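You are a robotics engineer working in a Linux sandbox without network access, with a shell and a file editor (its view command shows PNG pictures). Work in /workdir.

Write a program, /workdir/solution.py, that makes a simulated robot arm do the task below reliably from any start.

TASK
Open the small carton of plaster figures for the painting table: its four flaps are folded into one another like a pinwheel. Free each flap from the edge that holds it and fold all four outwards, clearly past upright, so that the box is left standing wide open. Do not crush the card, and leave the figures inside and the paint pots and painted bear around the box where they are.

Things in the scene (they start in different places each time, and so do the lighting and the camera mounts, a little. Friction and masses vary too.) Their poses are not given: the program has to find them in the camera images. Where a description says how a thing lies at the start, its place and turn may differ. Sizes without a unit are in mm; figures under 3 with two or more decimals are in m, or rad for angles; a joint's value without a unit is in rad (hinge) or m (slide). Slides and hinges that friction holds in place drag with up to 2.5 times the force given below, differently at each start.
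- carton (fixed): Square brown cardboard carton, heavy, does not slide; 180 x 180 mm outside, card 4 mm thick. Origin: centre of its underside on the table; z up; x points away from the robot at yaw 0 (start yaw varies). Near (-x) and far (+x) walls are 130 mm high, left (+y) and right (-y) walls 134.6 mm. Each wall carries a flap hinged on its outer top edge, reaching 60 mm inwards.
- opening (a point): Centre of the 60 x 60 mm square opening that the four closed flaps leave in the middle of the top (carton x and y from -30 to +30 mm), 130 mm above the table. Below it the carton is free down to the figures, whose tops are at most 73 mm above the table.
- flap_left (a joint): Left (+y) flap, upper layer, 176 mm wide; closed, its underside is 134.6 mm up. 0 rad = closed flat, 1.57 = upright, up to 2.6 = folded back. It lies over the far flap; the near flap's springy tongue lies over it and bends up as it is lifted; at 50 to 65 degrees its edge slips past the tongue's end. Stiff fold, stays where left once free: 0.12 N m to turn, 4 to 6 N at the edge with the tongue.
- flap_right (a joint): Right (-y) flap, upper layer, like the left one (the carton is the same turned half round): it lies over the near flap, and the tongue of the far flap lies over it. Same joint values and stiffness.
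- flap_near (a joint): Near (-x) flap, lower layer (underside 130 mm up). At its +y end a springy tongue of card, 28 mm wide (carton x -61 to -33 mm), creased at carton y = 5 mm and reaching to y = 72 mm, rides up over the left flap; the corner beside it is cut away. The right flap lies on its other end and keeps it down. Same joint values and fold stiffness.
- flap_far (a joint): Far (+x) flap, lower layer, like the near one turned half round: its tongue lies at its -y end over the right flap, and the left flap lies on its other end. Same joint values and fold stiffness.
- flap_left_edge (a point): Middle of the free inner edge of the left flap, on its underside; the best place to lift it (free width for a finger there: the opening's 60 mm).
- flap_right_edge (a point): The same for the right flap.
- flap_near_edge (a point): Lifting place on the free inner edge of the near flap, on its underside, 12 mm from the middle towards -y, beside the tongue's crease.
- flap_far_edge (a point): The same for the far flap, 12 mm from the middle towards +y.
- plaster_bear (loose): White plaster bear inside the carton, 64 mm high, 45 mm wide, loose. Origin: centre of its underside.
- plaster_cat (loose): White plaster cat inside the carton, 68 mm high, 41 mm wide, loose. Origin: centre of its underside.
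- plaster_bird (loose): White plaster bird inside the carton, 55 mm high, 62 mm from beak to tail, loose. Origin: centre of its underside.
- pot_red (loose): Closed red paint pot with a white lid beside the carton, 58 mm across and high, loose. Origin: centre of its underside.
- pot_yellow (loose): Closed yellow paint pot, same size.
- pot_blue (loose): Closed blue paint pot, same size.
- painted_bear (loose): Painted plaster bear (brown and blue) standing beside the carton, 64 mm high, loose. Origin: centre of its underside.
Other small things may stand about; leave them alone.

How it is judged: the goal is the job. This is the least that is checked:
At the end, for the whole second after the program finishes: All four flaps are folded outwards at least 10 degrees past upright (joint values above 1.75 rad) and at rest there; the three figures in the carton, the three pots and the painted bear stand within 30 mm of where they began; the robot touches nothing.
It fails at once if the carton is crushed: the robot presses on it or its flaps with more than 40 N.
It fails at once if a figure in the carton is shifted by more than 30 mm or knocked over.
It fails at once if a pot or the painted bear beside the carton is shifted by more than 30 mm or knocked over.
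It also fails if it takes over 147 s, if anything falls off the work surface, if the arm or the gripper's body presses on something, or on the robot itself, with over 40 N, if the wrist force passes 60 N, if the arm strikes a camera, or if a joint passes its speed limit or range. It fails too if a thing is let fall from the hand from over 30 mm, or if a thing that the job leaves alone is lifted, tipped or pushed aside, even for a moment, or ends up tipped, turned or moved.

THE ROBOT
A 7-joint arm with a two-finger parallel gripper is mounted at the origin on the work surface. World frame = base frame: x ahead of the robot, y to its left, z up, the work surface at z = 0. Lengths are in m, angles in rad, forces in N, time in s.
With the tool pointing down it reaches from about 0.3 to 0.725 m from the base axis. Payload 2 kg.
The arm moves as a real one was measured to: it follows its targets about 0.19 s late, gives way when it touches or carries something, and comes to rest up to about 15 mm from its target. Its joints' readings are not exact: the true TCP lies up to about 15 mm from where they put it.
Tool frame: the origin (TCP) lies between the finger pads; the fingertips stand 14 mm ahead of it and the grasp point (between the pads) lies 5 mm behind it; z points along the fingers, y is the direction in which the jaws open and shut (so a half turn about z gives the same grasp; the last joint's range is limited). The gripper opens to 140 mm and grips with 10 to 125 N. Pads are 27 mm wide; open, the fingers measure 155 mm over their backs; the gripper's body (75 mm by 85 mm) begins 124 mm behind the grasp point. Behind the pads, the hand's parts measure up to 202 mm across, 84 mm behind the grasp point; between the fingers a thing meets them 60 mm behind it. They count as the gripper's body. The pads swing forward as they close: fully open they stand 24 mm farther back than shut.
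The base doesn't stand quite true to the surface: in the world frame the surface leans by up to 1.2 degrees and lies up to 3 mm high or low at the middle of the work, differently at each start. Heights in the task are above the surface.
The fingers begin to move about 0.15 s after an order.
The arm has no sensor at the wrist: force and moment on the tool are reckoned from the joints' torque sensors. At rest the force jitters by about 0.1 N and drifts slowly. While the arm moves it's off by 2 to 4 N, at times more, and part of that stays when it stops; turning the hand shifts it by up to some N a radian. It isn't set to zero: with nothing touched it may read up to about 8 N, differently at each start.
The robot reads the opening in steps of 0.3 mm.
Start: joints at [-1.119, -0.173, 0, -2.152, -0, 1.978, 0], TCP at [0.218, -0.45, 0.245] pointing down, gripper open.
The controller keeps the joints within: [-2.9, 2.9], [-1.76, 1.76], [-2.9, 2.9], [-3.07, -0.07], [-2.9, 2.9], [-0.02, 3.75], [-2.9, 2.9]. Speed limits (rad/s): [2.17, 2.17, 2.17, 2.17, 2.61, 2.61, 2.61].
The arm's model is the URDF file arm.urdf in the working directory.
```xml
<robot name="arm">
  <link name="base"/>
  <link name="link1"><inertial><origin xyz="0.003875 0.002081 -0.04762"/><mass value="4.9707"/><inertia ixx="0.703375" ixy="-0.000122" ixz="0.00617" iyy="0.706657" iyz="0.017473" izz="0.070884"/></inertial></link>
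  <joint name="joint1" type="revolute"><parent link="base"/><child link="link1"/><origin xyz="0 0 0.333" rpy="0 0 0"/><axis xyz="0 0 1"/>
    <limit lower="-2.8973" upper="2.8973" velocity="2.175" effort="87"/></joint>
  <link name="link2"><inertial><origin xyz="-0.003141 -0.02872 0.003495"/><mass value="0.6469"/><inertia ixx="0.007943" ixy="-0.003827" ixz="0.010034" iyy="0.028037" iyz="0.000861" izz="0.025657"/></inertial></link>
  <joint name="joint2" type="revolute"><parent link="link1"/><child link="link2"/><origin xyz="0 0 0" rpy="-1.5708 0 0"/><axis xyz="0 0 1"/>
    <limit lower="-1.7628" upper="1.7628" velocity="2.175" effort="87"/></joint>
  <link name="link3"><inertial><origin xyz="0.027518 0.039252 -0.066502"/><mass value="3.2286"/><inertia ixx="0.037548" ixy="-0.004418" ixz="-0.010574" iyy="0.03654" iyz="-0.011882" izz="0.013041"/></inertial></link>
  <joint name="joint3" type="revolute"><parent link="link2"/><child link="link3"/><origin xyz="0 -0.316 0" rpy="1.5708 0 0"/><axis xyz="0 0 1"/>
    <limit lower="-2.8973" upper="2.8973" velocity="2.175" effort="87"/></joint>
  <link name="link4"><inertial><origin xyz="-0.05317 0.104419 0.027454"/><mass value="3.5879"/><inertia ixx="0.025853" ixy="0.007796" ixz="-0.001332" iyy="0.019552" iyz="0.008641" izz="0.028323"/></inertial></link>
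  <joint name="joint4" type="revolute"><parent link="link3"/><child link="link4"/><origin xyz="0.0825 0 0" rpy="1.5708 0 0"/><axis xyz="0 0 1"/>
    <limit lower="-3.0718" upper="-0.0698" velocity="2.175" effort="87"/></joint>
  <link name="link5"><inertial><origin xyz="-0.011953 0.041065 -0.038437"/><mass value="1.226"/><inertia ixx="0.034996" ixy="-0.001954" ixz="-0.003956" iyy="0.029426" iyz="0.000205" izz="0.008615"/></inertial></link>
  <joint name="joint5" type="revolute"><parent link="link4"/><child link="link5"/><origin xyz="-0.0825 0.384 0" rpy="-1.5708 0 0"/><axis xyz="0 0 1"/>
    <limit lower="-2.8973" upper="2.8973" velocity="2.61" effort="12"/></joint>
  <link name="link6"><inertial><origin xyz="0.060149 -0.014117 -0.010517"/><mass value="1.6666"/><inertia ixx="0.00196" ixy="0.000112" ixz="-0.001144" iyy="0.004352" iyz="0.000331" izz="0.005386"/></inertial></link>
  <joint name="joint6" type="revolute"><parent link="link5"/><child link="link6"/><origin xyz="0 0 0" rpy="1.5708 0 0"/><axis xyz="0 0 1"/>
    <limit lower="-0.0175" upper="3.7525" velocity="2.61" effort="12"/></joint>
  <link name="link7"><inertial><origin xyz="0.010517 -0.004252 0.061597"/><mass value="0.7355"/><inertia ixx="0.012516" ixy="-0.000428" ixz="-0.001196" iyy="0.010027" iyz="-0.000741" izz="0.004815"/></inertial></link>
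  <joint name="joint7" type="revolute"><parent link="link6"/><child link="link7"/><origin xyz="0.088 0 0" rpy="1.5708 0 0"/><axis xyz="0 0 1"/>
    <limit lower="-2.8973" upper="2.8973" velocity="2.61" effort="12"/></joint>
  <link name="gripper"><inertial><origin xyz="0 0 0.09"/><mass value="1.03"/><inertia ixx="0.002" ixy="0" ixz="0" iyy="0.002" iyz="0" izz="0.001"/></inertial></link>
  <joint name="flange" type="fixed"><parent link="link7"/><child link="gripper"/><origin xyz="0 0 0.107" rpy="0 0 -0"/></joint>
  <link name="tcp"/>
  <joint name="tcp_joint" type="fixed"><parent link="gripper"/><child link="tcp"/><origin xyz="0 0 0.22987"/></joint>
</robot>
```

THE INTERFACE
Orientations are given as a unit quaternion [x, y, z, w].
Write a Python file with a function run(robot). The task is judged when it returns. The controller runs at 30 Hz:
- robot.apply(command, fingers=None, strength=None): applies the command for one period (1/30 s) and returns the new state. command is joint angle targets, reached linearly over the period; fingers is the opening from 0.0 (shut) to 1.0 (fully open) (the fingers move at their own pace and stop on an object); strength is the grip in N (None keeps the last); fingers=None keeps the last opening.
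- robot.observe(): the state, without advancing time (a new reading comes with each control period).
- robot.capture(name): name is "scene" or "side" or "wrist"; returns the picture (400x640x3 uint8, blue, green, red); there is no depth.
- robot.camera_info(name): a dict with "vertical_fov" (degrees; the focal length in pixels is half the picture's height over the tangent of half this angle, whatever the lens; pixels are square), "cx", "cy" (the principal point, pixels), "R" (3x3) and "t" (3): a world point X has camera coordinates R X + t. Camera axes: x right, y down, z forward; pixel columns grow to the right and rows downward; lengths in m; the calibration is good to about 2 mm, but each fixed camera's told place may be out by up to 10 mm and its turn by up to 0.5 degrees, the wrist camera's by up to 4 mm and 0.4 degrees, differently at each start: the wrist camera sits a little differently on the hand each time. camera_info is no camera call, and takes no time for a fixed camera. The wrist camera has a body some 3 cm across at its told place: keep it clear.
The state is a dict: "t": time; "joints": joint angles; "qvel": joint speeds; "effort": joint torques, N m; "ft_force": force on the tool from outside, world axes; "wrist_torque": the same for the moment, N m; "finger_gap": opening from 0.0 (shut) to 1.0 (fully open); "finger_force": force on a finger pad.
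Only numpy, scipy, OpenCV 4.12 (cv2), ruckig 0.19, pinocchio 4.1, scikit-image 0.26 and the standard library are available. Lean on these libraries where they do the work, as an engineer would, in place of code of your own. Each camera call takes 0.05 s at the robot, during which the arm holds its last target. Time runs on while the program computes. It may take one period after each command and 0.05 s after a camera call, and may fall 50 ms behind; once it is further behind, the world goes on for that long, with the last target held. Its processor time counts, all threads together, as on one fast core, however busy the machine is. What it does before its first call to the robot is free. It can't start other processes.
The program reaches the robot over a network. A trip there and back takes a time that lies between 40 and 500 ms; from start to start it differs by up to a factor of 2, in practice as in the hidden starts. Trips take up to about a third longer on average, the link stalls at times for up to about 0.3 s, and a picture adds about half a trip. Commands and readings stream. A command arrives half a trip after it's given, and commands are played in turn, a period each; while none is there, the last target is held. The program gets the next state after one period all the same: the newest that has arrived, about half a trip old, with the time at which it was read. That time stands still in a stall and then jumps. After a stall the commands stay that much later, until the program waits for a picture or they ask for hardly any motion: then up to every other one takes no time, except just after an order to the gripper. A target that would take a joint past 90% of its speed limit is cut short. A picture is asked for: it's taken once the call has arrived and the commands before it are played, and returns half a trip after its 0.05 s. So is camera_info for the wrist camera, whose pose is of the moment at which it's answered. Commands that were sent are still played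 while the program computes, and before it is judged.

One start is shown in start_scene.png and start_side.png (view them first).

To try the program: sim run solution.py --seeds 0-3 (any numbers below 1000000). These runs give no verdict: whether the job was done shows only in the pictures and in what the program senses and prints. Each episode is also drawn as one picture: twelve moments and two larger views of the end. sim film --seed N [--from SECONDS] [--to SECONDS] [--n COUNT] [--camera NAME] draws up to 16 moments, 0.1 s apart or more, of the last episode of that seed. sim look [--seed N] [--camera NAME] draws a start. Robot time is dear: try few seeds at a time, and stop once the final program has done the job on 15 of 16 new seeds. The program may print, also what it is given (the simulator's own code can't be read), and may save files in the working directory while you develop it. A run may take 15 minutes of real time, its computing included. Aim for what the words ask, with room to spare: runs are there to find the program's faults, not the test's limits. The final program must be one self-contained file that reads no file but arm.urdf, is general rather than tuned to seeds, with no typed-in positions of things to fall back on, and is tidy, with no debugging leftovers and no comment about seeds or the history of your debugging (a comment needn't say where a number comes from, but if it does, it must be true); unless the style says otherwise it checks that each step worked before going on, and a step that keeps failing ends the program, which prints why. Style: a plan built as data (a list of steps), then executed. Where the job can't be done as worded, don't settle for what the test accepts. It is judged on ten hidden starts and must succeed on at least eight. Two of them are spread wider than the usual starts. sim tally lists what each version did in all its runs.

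View /workdir/start_scene.png

View /workdir/start_side.png

```bash
cd /workdir; ls -la; sim --help; cat arm.urdf | head -50; nproc; python3 -V
```

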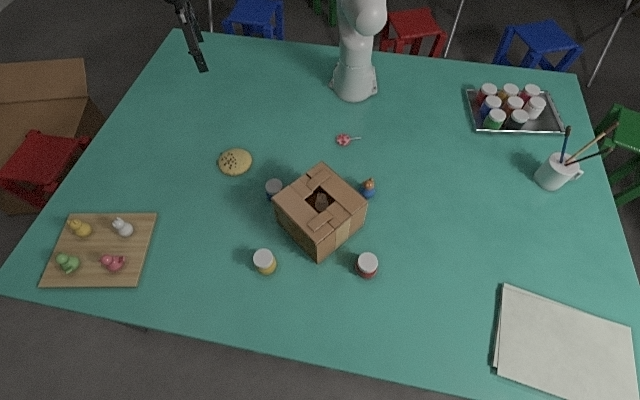

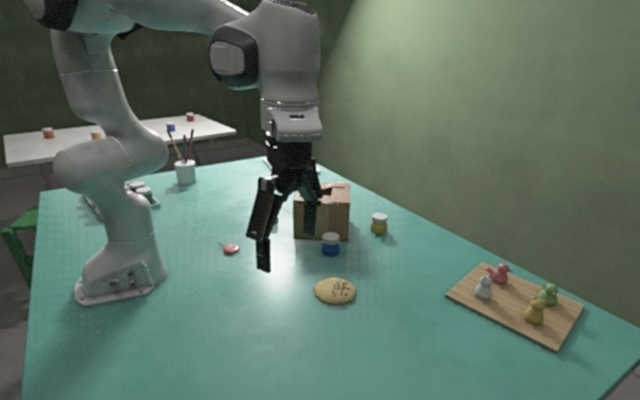

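```text
total 696
drwxr-xr-x  3 agent agent   4096 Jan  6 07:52 .
drwxr-xr-x 23 root  root    4096 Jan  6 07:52 ..
-rw-r--r--  1 agent agent   3564 Jan  1  1970 arm.urdf
drwxr-xr-x  2 agent agent   4096 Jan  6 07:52 pics
-rw-r--r--  1 agent agent 377429 Jan  1  1970 start_scene.png
-rw-r--r--  1 agent agent 315267 Jan  1  1970 start_side.png
usage: sim [-h] {run,look,film,tally} ...

positional arguments:
  {run,look,film,tally}

options:
  -h, --help            show this help message and exit
<robot name="arm">
  <link name="base"/>
  <link name="link1"><inertial><origin xyz="0.003875 0.002081 -0.04762"/><mass value="4.9707"/><inertia ixx="0.703375" ixy="-0.000122" ixz="0.00617" iyy="0.706657" iyz="0.017473" izz="0.070884"/></inertial></link>
  <joint name="joint1" type="revolute"><parent link="base"/><child link="link1"/><origin xyz="0 0 0.333" rpy="0 0 0"/><axis xyz="0 0 1"/>
    <limit lower="-2.8973" upper="2.8973" velocity="2.175" effort="87"/></joint>
  <link name="link2"><inertial><origin xyz="-0.003141 -0.02872 0.003495"/><mass value="0.6469"/><inertia ixx="0.007943" ixy="-0.003827" ixz="0.010034" iyy="0.028037" iyz="0.000861" izz="0.025657"/></inertial></link>
  <joint name="joint2" type="revolute"><parent link="link1"/><child link="link2"/><origin xyz="0 0 0" rpy="-1.5708 0 0"/><axis xyz="0 0 1"/>
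    <limit lower="-1.7628" upper="1.7628" velocity="2.175" effort="87"/></joint>
  <link name="link3"><inertial><origin xyz="0.027518 0.039252 -0.066502"/><mass value="3.2286"/><inertia ixx="0.037548" ixy="-0.004418" ixz="-0.010574" iyy="0.03654" iyz="-0.011882" izz="0.013041"/></inertial></link>
  <joint name="joint3" type="revolute"><parent link="link2"/><child link="link3"/><origin xyz="0 -0.316 0" rpy="1.5708 0 0"/><axis xyz="0 0 1"/>
    <limit lower="-2.8973" upper="2.8973" velocity="2.175" effort="87"/></joint>
  <link name="link4"><inertial><origin xyz="-0.05317 0.104419 0.027454"/><mass value="3.5879"/><inertia ixx="0.025853" ixy="0.007796" ixz="-0.001332" iyy="0.019552" iyz="0.008641" izz="0.028323"/></inertial></link>
  <joint name="joint4" type="revolute"><parent link="link3"/><child link="link4"/><origin xyz="0.0825 0 0" rpy="1.5708 0 0"/><axis xyz="0 0 1"/>
    <limit lower="-3.0718" upper="-0.0698" velocity="2.175" effort="87"/></joint>
  <link name="link5"><inertial><origin xyz="-0.011953 0.041065 -0.038437"/><mass value="1.226"/><inertia ixx="0.034996" ixy="-0.001954" ixz="-0.003956" iyy="0.029426" iyz="0.000205" izz="0.008615"/></inertial></link>
  <joint name="joint5" type="revolute"><parent link="link4"/><child link="link5"/><origin xyz="-0.0825 0.384 0" rpy="-1.5708 0 0"/><axis xyz="0 0 1"/>
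    <limit lower="-2.8973" upper="2.8973" velocity="2.61" effort="12"/></joint>
  <link name="link6"><inertial><origin xyz="0.060149 -0.014117 -0.010517"/><mass value="1.6666"/><inertia ixx="0.00196" ixy="0.000112" ixz="-0.001144" iyy="0.004352" iyz="0.000331" izz="0.005386"/></inertial></link>
  <joint name="joint6" type="revolute"><parent link="link5"/><child link="link6"/><origin xyz="0 0 0" rpy="1.5708 0 0"/><axis xyz="0 0 1"/>
    <limit lower="-0.0175" upper="3.7525" velocity="2.61" effort="12"/></joint>
  <link name="link7"><inertial><origin xyz="0.010517 -0.004252 0.061597"/><mass value="0.7355"/><inertia ixx="0.012516" ixy="-0.000428" ixz="-0.001196" iyy="0.010027" iyz="-0.000741" izz="0.004815"/></inertial></link>
  <joint name="joint7" type="revolute"><parent link="link6"/><child link="link7"/><origin xyz="0.088 0 0" rpy="1.5708 0 0"/><axis xyz="0 0 1"/>
    <limit lower="-2.8973" upper="2.8973" velocity="2.61" effort="12"/></joint>
  <link name="gripper"><inertial><origin xyz="0 0 0.09"/><mass value="1.03"/><inertia ixx="0.002" ixy="0" ixz="0" iyy="0.002" iyz="0" izz="0.001"/></inertial></link>
  <joint name="flange" type="fixed"><parent link="link7"/><child link="gripper"/><origin xyz="0 0 0.107" rpy="0 0 -0"/></joint>
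  <link name="tcp"/>
  <joint name="tcp_joint" type="fixed"><parent link="gripper"/><child link="tcp"/><origin xyz="0 0 0.22987"/></joint>
</robot>4
Python 3.13.15
```

```bash
cd /workdir; for c in run look film tally; do sim $c --help; done; ls pics; for s in 0 1 2 3; do sim look --seed $s; done; sim look --seed 0 --camera wrist; ls pics
```

```text
usage: sim run [-h] [--seeds SEEDS] [--film] program

positional arguments:
  program

options:
  -h, --help     show this help message and exit
  --seeds SEEDS
  --film
usage: sim look [-h] [--seed SEED] [--camera CAMERA]

options:
  -h, --help       show this help message and exit
  --seed SEED
  --camera CAMERA
usage: sim film [-h] [--seed SEED] [--from START] [--to STOP] [--n N]
                [--camera CAMERA]

options:
  -h, --help       show this help message and exit
  --seed SEED
  --from START
  --to STOP
  --n N
  --camera CAMERA
usage: sim tally [-h] [program]

positional arguments:
  program

options:
  -h, --help  show this help message and exit
picture: /workdir/pics/look_1.png
picture: /workdir/pics/look_2.png
picture: /workdir/pics/look_3.png
picture: /workdir/pics/look_4.png
picture: /workdir/pics/look_5.png
look_1.png
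look_2.png
look_3.png
look_4.png
look_5.png
```

```bash
cd /workdir; python3 -c "
import cv2,numpy as np
ims=[cv2.imread(f'pics/look_{i}.png') for i in range(1,6)]
print([i.shape for i in ims])
cv2.imwrite('m.png',np.vstack([np.hstack(ims[:2]),np.hstack(ims[2:4])]))
"
```

View /workdir/m.png

View /workdir/pics/look_5.png

```text
[(400, 640, 3), (400, 640, 3), (400, 640, 3), (400, 640, 3), (400, 640, 3)]
```

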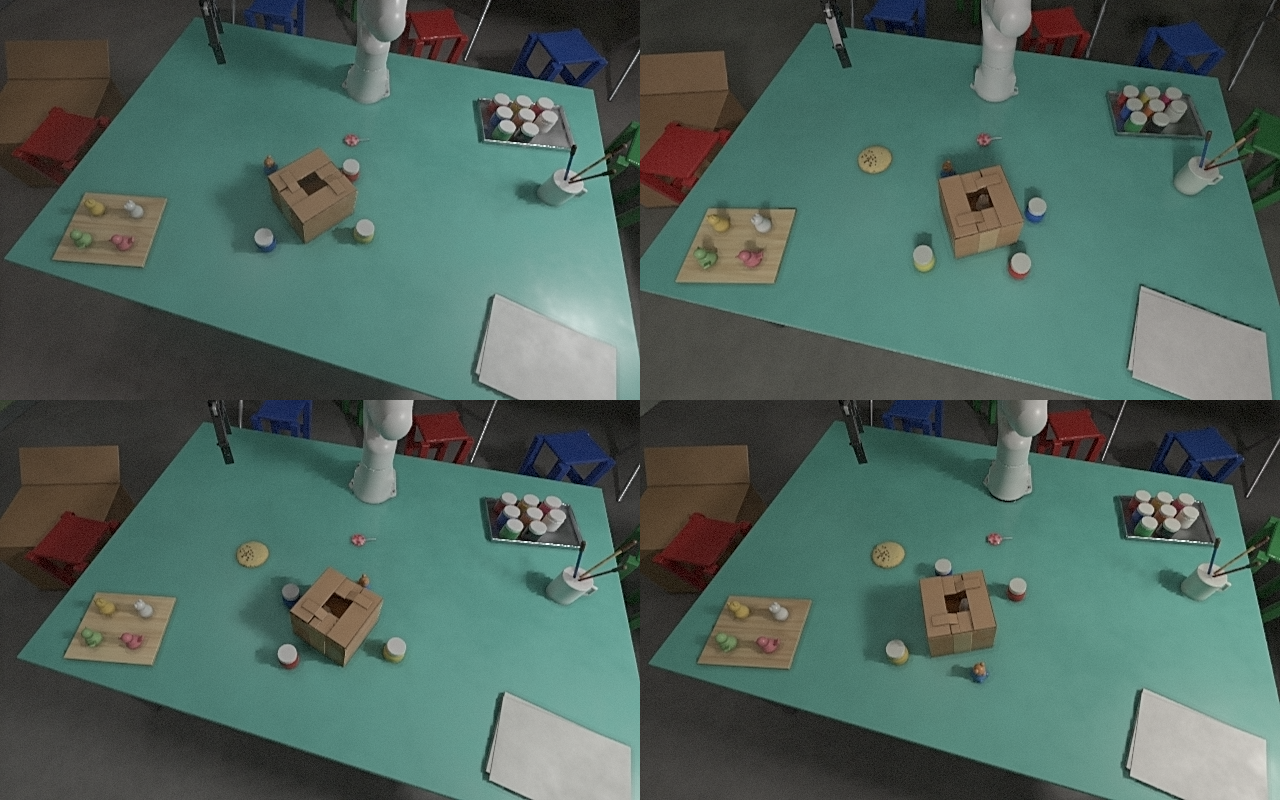

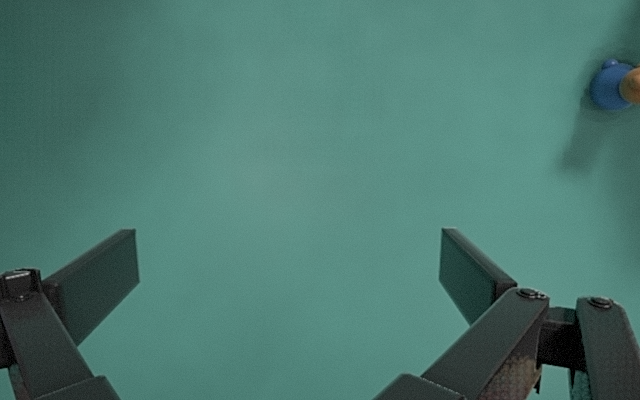

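```bash
mkdir -p /workdir/dev /workdir/data; cd /workdir; cat > dev/survey.py <<'E'
import numpy as np, pinocchio as pin, cv2, pickle, time, os
from scipy.spatial.transform import Rotation as Rot
M=pin.buildModelFromUrdf('arm.urdf'); D=M.createData(); F=M.getFrameId('tcp')
def fk(q):
    pin.framesForwardKinematics(M,D,np.array(q,float)); return D.oMf[F].homogeneous.copy()
def ik(T,q):
    q=np.array(q,float)
    for i in range(200):
        C=fk(q); e=np.r_[T[:3,3]-C[:3,3],pin.log3(T[:3,:3]@C[:3,:3].T)]
        if np.abs(e).max()<1e-6:break
        J=pin.computeFrameJacobian(M,D,q,F,pin.LOCAL_WORLD_ALIGNED)
        d=J.T@np.linalg.solve(J@J.T+1e-4*np.eye(6),e); q+=d*min(1,.2/np.abs(d).max())
    return q
def run(robot):
    np.set_printoptions(precision=4,suppress=True,linewidth=150)
    s=robot.observe(); q=np.array(s['joints']); out=[];log=[]
    def shot(n):
        im=robot.capture(n); ci=robot.camera_info(n); s=robot.observe()
        out.append(dict(name=n,im=im,ci=ci,s=s,qc=q.copy()))
        if n=='wrist':
            C=np.eye(4);C[:3,:3]=ci['R'];C[:3,3]=ci['t']
            X=np.linalg.inv(fk(s['joints']))@np.linalg.inv(C)
            print(round(s['t'],2),'cam in tcp',X[:3,3],Rot.from_matrix(X[:3,:3]).as_rotvec(),'err',(fk(s['joints'])-fk(q))[:3,3],'F',np.array(s['ft_force']))
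    def go(q1,T):
        nonlocal q
        q0=q.copy();n=int(T*30)
        for i in range(1,n+31):
            u=min(1,i/n);u=u**3*(10-15*u+6*u*u);q=q0+(q1-q0)*u
            log.append((q.copy(),robot.apply(q,fingers=0.)))
    for n in ('scene','side','wrist'): shot(n); print(n,out[-1]['ci'])
    print(fk(q))
    def pose(p,yaw=0,tilt=(0,0,0)):
        T=np.eye(4);T[:3,:3]=Rot.from_rotvec(tilt).as_matrix()@Rot.from_euler('z',yaw).as_matrix()@np.diag([1,-1,-1.]);T[:3,3]=p;return T
    go(ik(pose([.25,-.42,.36],-1),q),1.2)
    go(ik(pose([.47,0,.33]),q),2.2);shot('wrist');shot('scene');shot('side')
    go(ik(pose([.49,0,.24]),q),1.2);shot('wrist')
    go(ik(pose([.49,0,.24],0,[0,-.6,0]),q),2);shot('wrist');shot('side')
    go(ik(pose([.5,0,.24],1.57,[.6,0,0]),q),2.5);shot('wrist');shot('side');shot('scene')
    pickle.dump((out,log),open('data/survey_%d.pkl'%(time.time_ns()%10**9),'wb'))
E
sim run dev/survey.py --seeds 0-1; ls data
```

```text
seed 0: ran (25.45 s)
  peaks (forces smoothed over 0.04 s; joint_speed as a share of its limit): {'wrist_N': 1.22, 'joint_speed': 0.49}
  printed:
    scene {'vertical_fov': 61.70484553919833, 'cx': 319.61852290100165, 'cy': 194.0099244829658, 'R': array([[-0.271 ,  0.9624,  0.0201],
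           [ 0.8288,  0.244 , -0.5036],
           [-0.4896, -0.1198, -0.8637]]), 't': array([ 0.1706, -0.3905,  1.304 ])}
    side {'vertical_fov': 56.467675661136184, 'cx': 318.0373142916663, 'cy': 206.2328166570647, 'R': array([[ 0.8428, -0.5382, -0.0012],
           [-0.2153, -0.335 , -0.9173],
           [ 0.4933,  0.7734, -0.3982]]), 't': array([-0.4932,  0.199 ,  0.9928])}
    2.2 cam in tcp [-0.0679 -0.0147 -0.2103] [-0.1629  0.1618 -1.5649] err [-0. -0. -0.] F [ 2.3539  1.9209 -3.2248]
    wrist {'vertical_fov': 48.10647636470051, 'cx': 317.8717822415936, 'cy': 193.881050213783, 'R': array([[ 0.8996,  0.4368, -0.0007],
           [ 0.4275, -0.8802,  0.2062],
           [ 0.0894, -0.1858, -0.9785]]), 't': array([-0.0142, -0.5169,  0.3568])}
    [[ 0.4366 -0.8996  0.0004  0.2184]
     [-0.8996 -0.4366 -0.0008 -0.4501]
     [ 0.0009  0.     -1.      0.2456]
     [ 0.      0.      0.      1.    ]]
    8.68 cam in tcp [-0.0679 -0.0147 -0.2103] [-0.1629  0.1618 -1.5649] err [ 0.0003 -0.0046 -0.0002] F [-7.6796 -0.8045 -3.9918]
    13.29 cam in tcp [-0.0679 -0.0146 -0.2103] [-0.1629  0.1618 -1.5649] err [-0.0026  0.0002  0.0013] F [-6.9616 -0.7114 -3.1127]
    17.38 cam in tcp [-0.0679 -0.0147 -0.2103] [-0.1629  0.1618 -1.5649] err [ 0.0016 -0.0016 -0.0045] F [-3.9106  0.9446 -8.9336]
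    22.63 cam in tcp [-0.0679 -0.0147 -0.2103] [-0.1629  0.1618 -1.5649] err [ 0.0022  0.0049 -0.0007] F [-5.8208 -8.9092 -7.4399]
seed 1: ran (26.7 s)
  peaks (forces smoothed over 0.04 s; joint_speed as a share of its limit): {'wrist_N': 1.25, 'joint_speed': 0.49}
  printed:
    scene {'vertical_fov': 61.70484553919833, 'cx': 319.61852290100165, 'cy': 194.0099244829658, 'R': array([[-0.2105,  0.9776,  0.0085],
           [ 0.8285,  0.183 , -0.5293],
           [-0.519 , -0.1043, -0.8484]]), 't': array([ 0.1344, -0.4027,  1.2823])}
    side {'vertical_fov': 56.467675661136184, 'cx': 318.0373142916663, 'cy': 206.2328166570647, 'R': array([[ 0.8335, -0.5512, -0.0384],
           [-0.2658, -0.339 , -0.9025],
           [ 0.4844,  0.7624, -0.4291]]), 't': array([-0.4791,  0.2253,  0.9935])}
    2.47 cam in tcp [-0.0679 -0.0147 -0.2103] [-0.1629  0.1618 -1.5649] err [ 0. -0.  0.] F [-0.4853 -3.4887 -0.824 ]
    wrist {'vertical_fov': 48.10647636470051, 'cx': 317.8717822415936, 'cy': 193.881050213783, 'R': array([[ 0.8996,  0.4367, -0.0007],
           [ 0.4275, -0.8802,  0.2062],
           [ 0.0894, -0.1858, -0.9785]]), 't': array([-0.0143, -0.5169,  0.3568])}
    [[ 0.4366 -0.8997  0.0004  0.2184]
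     [-0.8997 -0.4366 -0.0008 -0.4501]
     [ 0.0009 -0.     -1.      0.2456]
     [ 0.      0.      0.      1.    ]]
    9.12 cam in tcp [-0.0679 -0.0147 -0.2103] [-0.1629  0.1618 -1.5649] err [ 0.0003 -0.0045 -0.0002] F [1.4521 1.1519 0.4875]
    13.99 cam in tcp [-0.0679 -0.0147 -0.2103] [-0.1629  0.1618 -1.5649] err [-0.0026  0.0002  0.0012] F [1.9273 2.472  1.7082]
    18.24 cam in tcp [-0.0679 -0.0147 -0.2103] [-0.1629  0.1618 -1.5649] err [ 0.0016 -0.0016 -0.0044] F [-1.6605  3.9791  1.7861]
    23.69 cam in tcp [-0.0679 -0.0147 -0.2103] [-0.1629  0.1618 -1.5649] err [ 0.0022  0.0048 -0.0007] F [-4.8881  5.1516  2.1753]
seed 0 drawn, picture: /workdir/pics/film_2_0.png
seed 1 drawn, picture: /workdir/pics/film_2_1.png
2 run
survey_75632196.pkl
survey_973953093.pkl
```

```bash
cd /workdir; ls -lt data; python3 -c "
import cv2,numpy as np,pickle,glob
for k,f in enumerate(sorted(glob.glob('data/survey*'))):
    o,l=pickle.load(open(f,'rb'))
    ims=[x['im'] for x in o if x['name']=='wrist'][1:]+[x['im'] for x in o if x['name']=='side'][-2:]
    cv2.imwrite(f'm{k}.png',np.vstack([np.hstack(ims[i:i+2]) for i in (0,2,4)]))
"
```

View /workdir/m0.png

View /workdir/m1.png

```text
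total 18440
-rw-r--r-- 1 agent agent 9437379 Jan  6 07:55 survey_75632196.pkl
-rw-r--r-- 1 agent agent 9437379 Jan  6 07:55 survey_973953093.pkl
```

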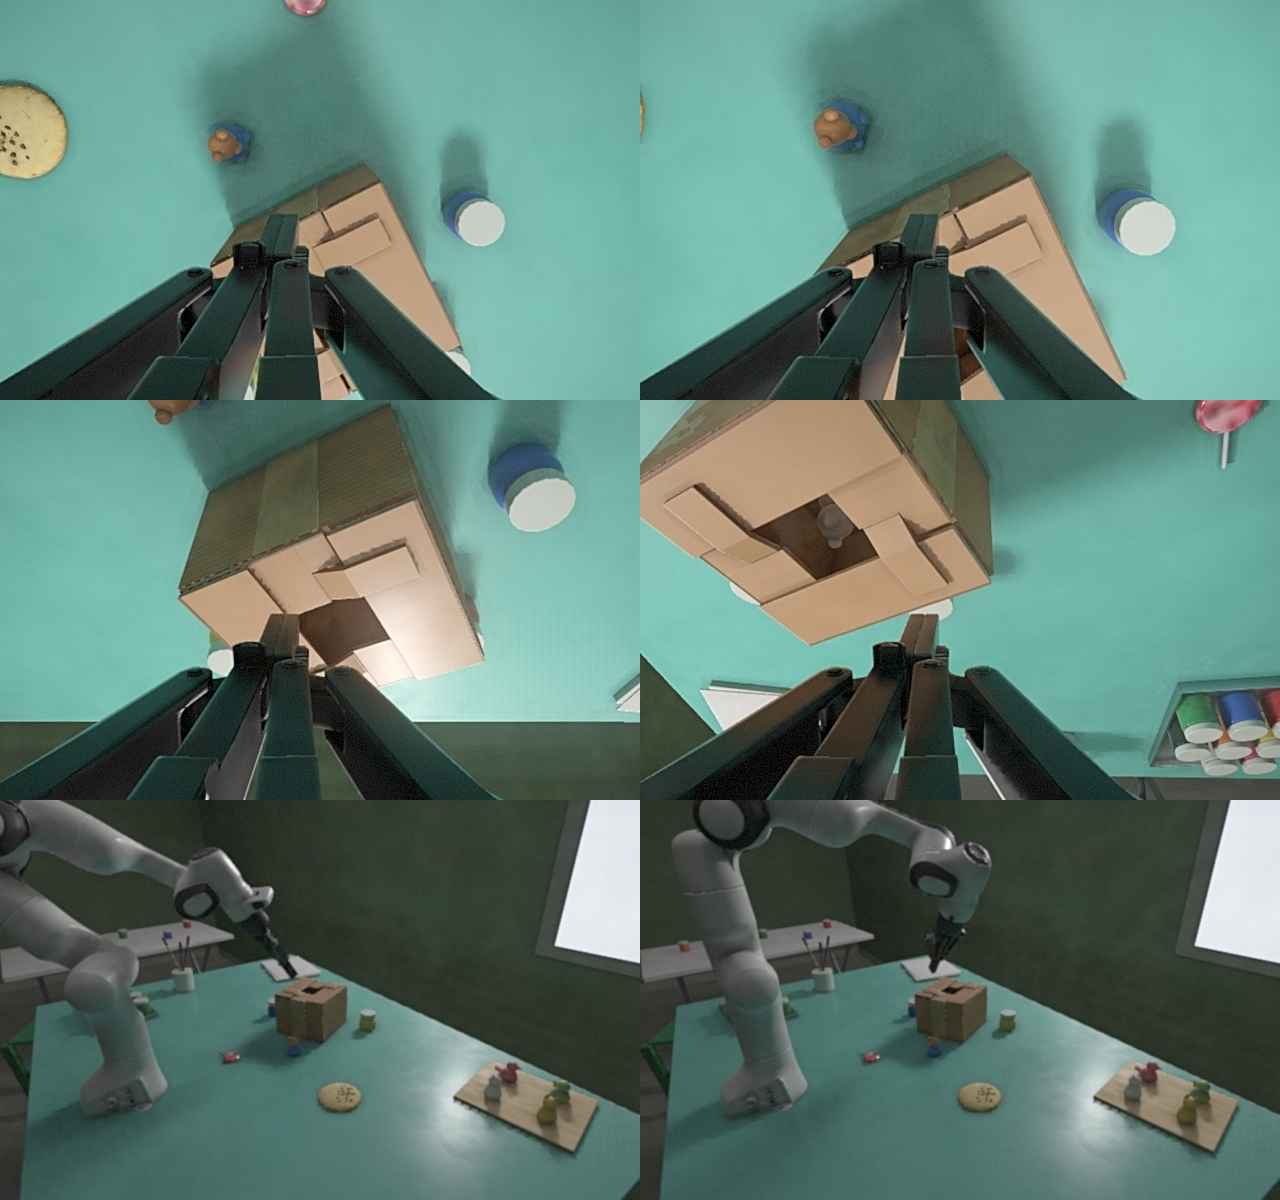

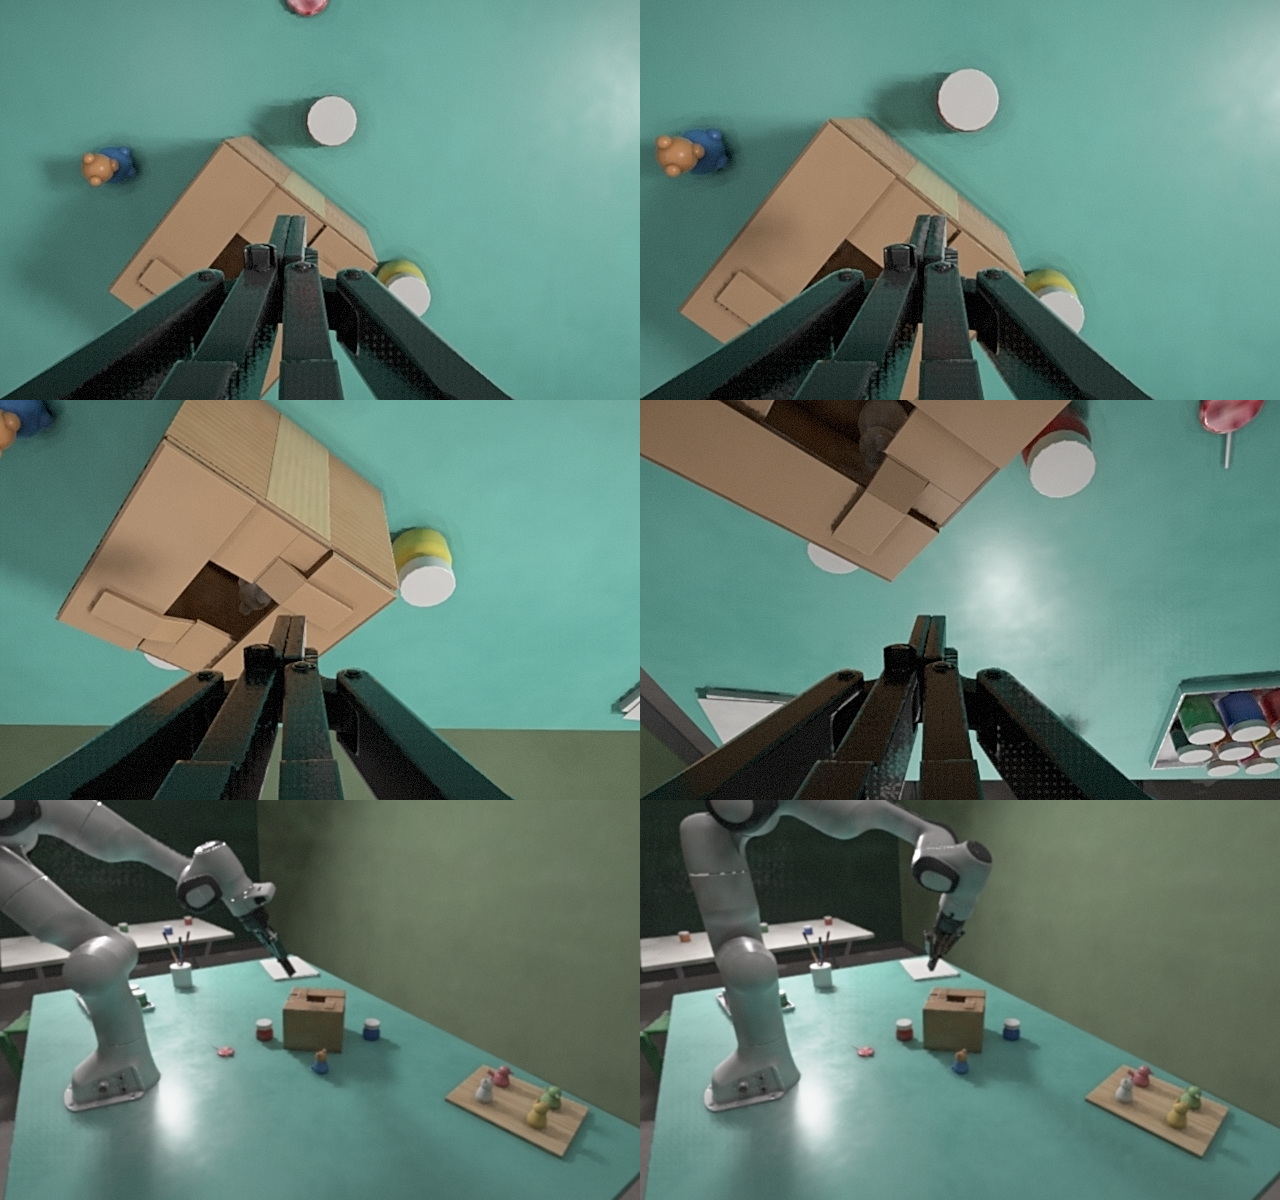

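```bash
cd /workdir; cat > dev/an.py <<'E'
import sys;sys.path.insert(0,'dev')
from survey import *
import glob
np.set_printoptions(precision=1,suppress=True,linewidth=170)
for k,f in enumerate(sorted(glob.glob('data/survey*'))):
    o,l=pickle.load(open(f,'rb'))
    w=[x for x in o if x['name']=='wrist']
    ci=w[0]['ci'];T=fk(w[0]['s']['joints']);fo=200/np.tan(np.radians(ci['vertical_fov']/2))
    for p in ([-.0135,0,.014],[-.0135,.0075,.014],[-.0135,.07,-.01],[-.0135,-.07,-.01],[.0135,.07,-.01]):
        c=ci['R']@(T@np.r_[p,1])[:3]+ci['t'];print(p,c[:2]/c[2]*fo+[ci['cx'],ci['cy']])
    a=w[0]['im'];b=w[1]['im']
    cv2.imwrite(f'm{k}.png',cv2.resize(np.hstack([a[190:310,70:170],b[190:310,240:340],a[190:310,410:510]]),None,fx=4,fy=4,interpolation=cv2.INTER_CUBIC))
    if k==0:
      for q,s in l[::8]:
        print(round(s['t'],2),(np.array(s['joints'])-q)*1e3,(fk(s['joints'])-fk(q))[:3,3]*1e3,np.array(s['ft_force']),round(s['finger_gap'],2))
cv2.imwrite('m.png',np.vstack([cv2.imread('m0.png'),cv2.imread('m1.png')]))
E
python3 dev/an.py
```

View /workdir/m.png

```text
[-0.0135, 0, 0.014] [289.7 207.8]
[-0.0135, 0.0075, 0.014] [275.1 207.8]
[-0.0135, 0.07, -0.01] [135.1 220. ]
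[-0.0135, -0.07, -0.01] [437.9 220.1]
[0.0135, 0.07, -0.01] [139.9 275. ]
2.51 [-0.   0.  -0.  -0.  -0.   0.1  0. ] [-0. -0. -0.] [-0.5 -3.4 -0.8] 1.0
2.77 [ -4.4   5.4  -3.9 -24.7  -0.9  30.2   4.2] [ -4.   -1.6 -11.8] [-0.5 -3.4 -0.9] 1.0
3.04 [ -19.1   23.3  -16.8 -107.    -3.8  130.6   18.3] [-16.2  -9.5 -51.2] [-0.5 -3.4 -0.9] 1.0
3.28 [ -35.3   43.1  -30.7 -198.    -7.   241.8   33.9] [-27.3 -22.6 -94.9] [-0.7 -3.5 -1.4] 0.65
3.56 [ -36.7   48.4  -26.8 -199.9   -8.4  250.5   40.7] [-23.4 -28.4 -97.8] [ 0.5 -1.5 -4.4] 0.16
3.84 [ -17.3   22.3   -9.7 -102.    -8.4  130.2   33. ] [ -8.7 -17.5 -48.5] [-0.5 -0.4 -4.2] 0.0
4.11 [ -4.   -0.5   1.5 -32.1  -8.4  43.3  22.8] [ -1.1  -6.2 -11.3] [ 0.7 -0.1 -3.4] 0.0
4.38 [ -2.   -3.4   3.3 -17.2  -8.4  25.3  17.8] [-0.2 -3.9 -4.3] [-0.3 -1.3 -3.8] 0.0
4.64 [ -2.   -3.4   3.3 -17.2  -8.4  24.5  16.9] [-0.4 -3.7 -4.4] [-0.4 -1.8 -3.7] 0.0
4.9 [ -6.4  -2.2  -1.9 -15.8 -10.1  23.8  18. ] [-4.7 -6.5 -4.4] [-0.3 -1.7 -3.6] 0.0
5.17 [-37.5   6.2 -37.8  -6.2 -22.2  19.5  25.9] [-34.1 -27.9  -4. ] [-0.4 -1.6 -3.5] 0.0
5.44 [-104.    24.3 -114.2   14.4  -48.    10.4   41.4] [-90.6 -80.   -2.4] [-0.9 -2.2 -3.1] 0.0
5.71 [-181.6   49.4 -202.6   42.9  -83.8   -2.2   59.1] [-140.1 -156.2    1.6] [-2.8 -3.4 -1.5] 0.0
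5.95 [-233.6   76.  -263.    73.2 -109.2  -15.7   78.3] [-142.3 -226.6    8.2] [-2.4 -2.1 -1. ] 0.0
6.23 [-226.2   94.  -255.1   96.4 -108.7  -26.8   86.8] [ -87.8 -242.1   15.5] [ 0.  -1.3 -0.6] 0.0
6.51 [-171.2   87.4 -192.9   91.5  -90.5  -33.6   81.9] [ -31.8 -192.    17.1] [ 4.5 -1.8 -0.7] 0.0
6.78 [ -93.4   65.2 -104.3   69.3  -63.3  -35.1   66.2] [  -4.2 -107.5   12. ] [ 2.9  1.2 -0.4] 0.0
7.02 [-35.1  44.2 -38.   46.6 -42.3 -28.7  49.1] [  1.7 -43.8   5.7] [ 5.   1.4 -0.4] 0.0
7.31 [ -1.8  29.8   0.3  30.  -29.8 -22.7  33.5] [ 0.8 -7.7  0.9] [ 1.3  1.8 -0.5] 0.0
7.58 [  1.1  27.3   3.8  26.3 -28.1 -21.   25.3] [ 0.3 -4.4 -0. ] [1.1 0.9 0.2] 0.0
7.83 [  1.1  27.3   3.8  25.9 -28.1 -20.5  24. ] [ 0.3 -4.5 -0.2] [1.4 1.2 0.4] 0.0
10.8 [  1.5  22.    0.8  33.6 -26.6 -33.2  22.1] [-1.3 -4.2  4.7] [1.5 1.1 0.5] 0.0
11.07 [   3.5   -7.   -15.9   75.6  -18.5 -102.4   12.4] [-8.9 -3.3 31.1] [1.6 1.2 0.5] 0.0
11.35 [   6.3  -46.7  -38.8  130.8   -7.3 -193.3   -0.9] [-16.1  -3.8  66.4] [1.6 1.6 0.8] 0.0
11.62 [   7.9  -68.5  -48.1  132.7   -0.8 -207.    -8.5] [-15.8  -6.1  75.1] [1.6 2.3 1.3] 0.0
11.87 [   8.1  -46.7  -32.3   78.1   -0.2 -128.2   -9.3] [-9.2 -4.2 46.3] [1.6 0.8 0. ] 0.0
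12.15 [  8.1  -6.8 -15.6  23.   -0.2 -42.1  -9.3] [-4.  -1.  10.9] [3.2 1.6 0.1] 0.0
12.41 [  8.1   5.3 -11.2   8.6  -0.2 -18.9  -9.3] [-3.   0.2  1.1] [2.3 2.1 1.1] 0.0
12.68 [  8.1   5.3 -11.    8.6  -0.2 -17.7  -9.2] [-2.6  0.2  1.2] [1.9 2.5 1.8] 0.0
14.17 [  6.6   7.6 -10.2  11.9  -2.7 -21.5  -7.6] [-2.7 -0.4  1.4] [1.9 2.5 1.7] 0.0
14.43 [-12.7  38.    0.6  55.3 -34.6 -71.5  13.7] [-4.7 -7.6  4.4] [1.9 2.5 1.7] 0.0
14.7 [ -60.2  113.    27.2  162.  -113.2 -194.2   66.3] [ -8.6 -21.1   9.6] [1.8 2.5 1.7] 0.0
14.97 [-127.6  220.1   67.   307.4 -225.4 -348.9  141.2] [ -7.9 -29.5  10.4] [0.5 2.8 1.7] 0.0
15.21 [-181.5  315.5  105.7  421.4 -308.8 -457.4  209.9] [  0.8 -13.6   0.2] [1.5 0.7 0.1] 0.0
15.5 [-176.1  319.3  107.5  415.4 -297.5 -434.9  208. ] [ 13.6  18.8 -11.2] [2.4 0.9 0.1] 0.0
15.77 [-134.1  251.    80.7  316.3 -224.6 -318.1  157.3] [ 19.9  31.3 -14.4] [-0.8  3.7 -0.5] 0.0
16.03 [ -76.6  148.4   44.1  173.1 -125.1 -160.5   87.9] [ 16.1  20.8 -11.1] [-2.9  3.6  1.2] 0.0
16.3 [-36.4  68.4  19.1  68.2 -57.7 -54.8  42.1] [ 7.8  5.9 -7.4] [-1.5  4.7  1.4] 0.0
16.57 [-21.8  30.7  11.2  26.2 -35.3 -20.8  28.5] [ 2.4 -0.7 -5.4] [-1.3  3.7  1.3] 0.0
16.82 [-21.   24.   11.   21.5 -33.4 -18.7  28.1] [ 1.6 -1.5 -4.5] [-1.6  3.9  1.7] 0.0
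19.07 [-21.2  23.6  11.5  21.  -33.3 -17.9  29.2] [ 1.6 -1.7 -4.4] [-1.7  3.9  1.8] 0.0
19.33 [-31.7   7.1  32.3   2.6 -31.7   5.   70. ] [ 0.1 -6.9 -4.6] [-1.7  3.9  1.8] 0.0
19.61 [-66.8 -48.1 102.1 -59.4 -26.3  82.  207.2] [ -4.4 -22.2  -5.6] [-1.7  3.9  1.8] 0.0
19.88 [-124.6 -144.9  219.4 -168.1  -16.9  217.   433.8] [-10.3 -40.9  -7.9] [-1.8  2.8  0.9] 0.0
20.14 [-177.  -268.1  339.7 -303.3   -4.6  367.6  665.2] [-17.5 -45.1 -10.5] [-2.   2.5  0.7] 0.0
20.4 [-213.3 -358.3  418.6 -389.8    8.3  449.7  817.2] [-19.4 -20.6  -7. ] [-1.2  3.3 -0.8] 0.0
20.67 [-218.3 -377.1  425.2 -405.2   19.7  458.6  828.3] [-13.6  14.4   2. ] [-0.5  0.4  2.3] 0.0
20.93 [-189.3 -328.7  360.5 -355.8   27.7  396.1  700.2] [-5.7 35.8  8.6] [-3.   3.4  0.5] 0.0
21.21 [-132.5 -227.9  241.7 -253.4   31.5  274.6  464.1] [-0.3 34.8  8.3] [-0.8  4.   0.3] 0.0
21.48 [ -73.  -121.4  122.2 -143.2   31.7  147.   224.8] [ 0.9 21.3  4. ] [-4.3  5.7  2.9] 0.0
21.73 [-34.6 -51.8  48.7 -69.3  27.5  65.5  77.2] [0.7 9.9 0.6] [-4.3  5.4  2.4] 0.0
22.0 [-17.4 -18.3  19.  -32.7  25.1  30.2  15.4] [ 1.6  4.9 -0.9] [-4.9  5.4  2. ] 0.0
22.27 [-14.6 -13.1  16.6 -26.1  24.2  25.4   8.2] [ 2.2  4.9 -0.8] [-4.8  5.   2.1] 0.0
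[-0.0135, 0, 0.014] [289.7 207.8]
[-0.0135, 0.0075, 0.014] [275.1 207.8]
[-0.0135, 0.07, -0.01] [135.1 220. ]
[-0.0135, -0.07, -0.01] [437.9 220.1]
[0.0135, 0.07, -0.01] [139.9 275. ]
```

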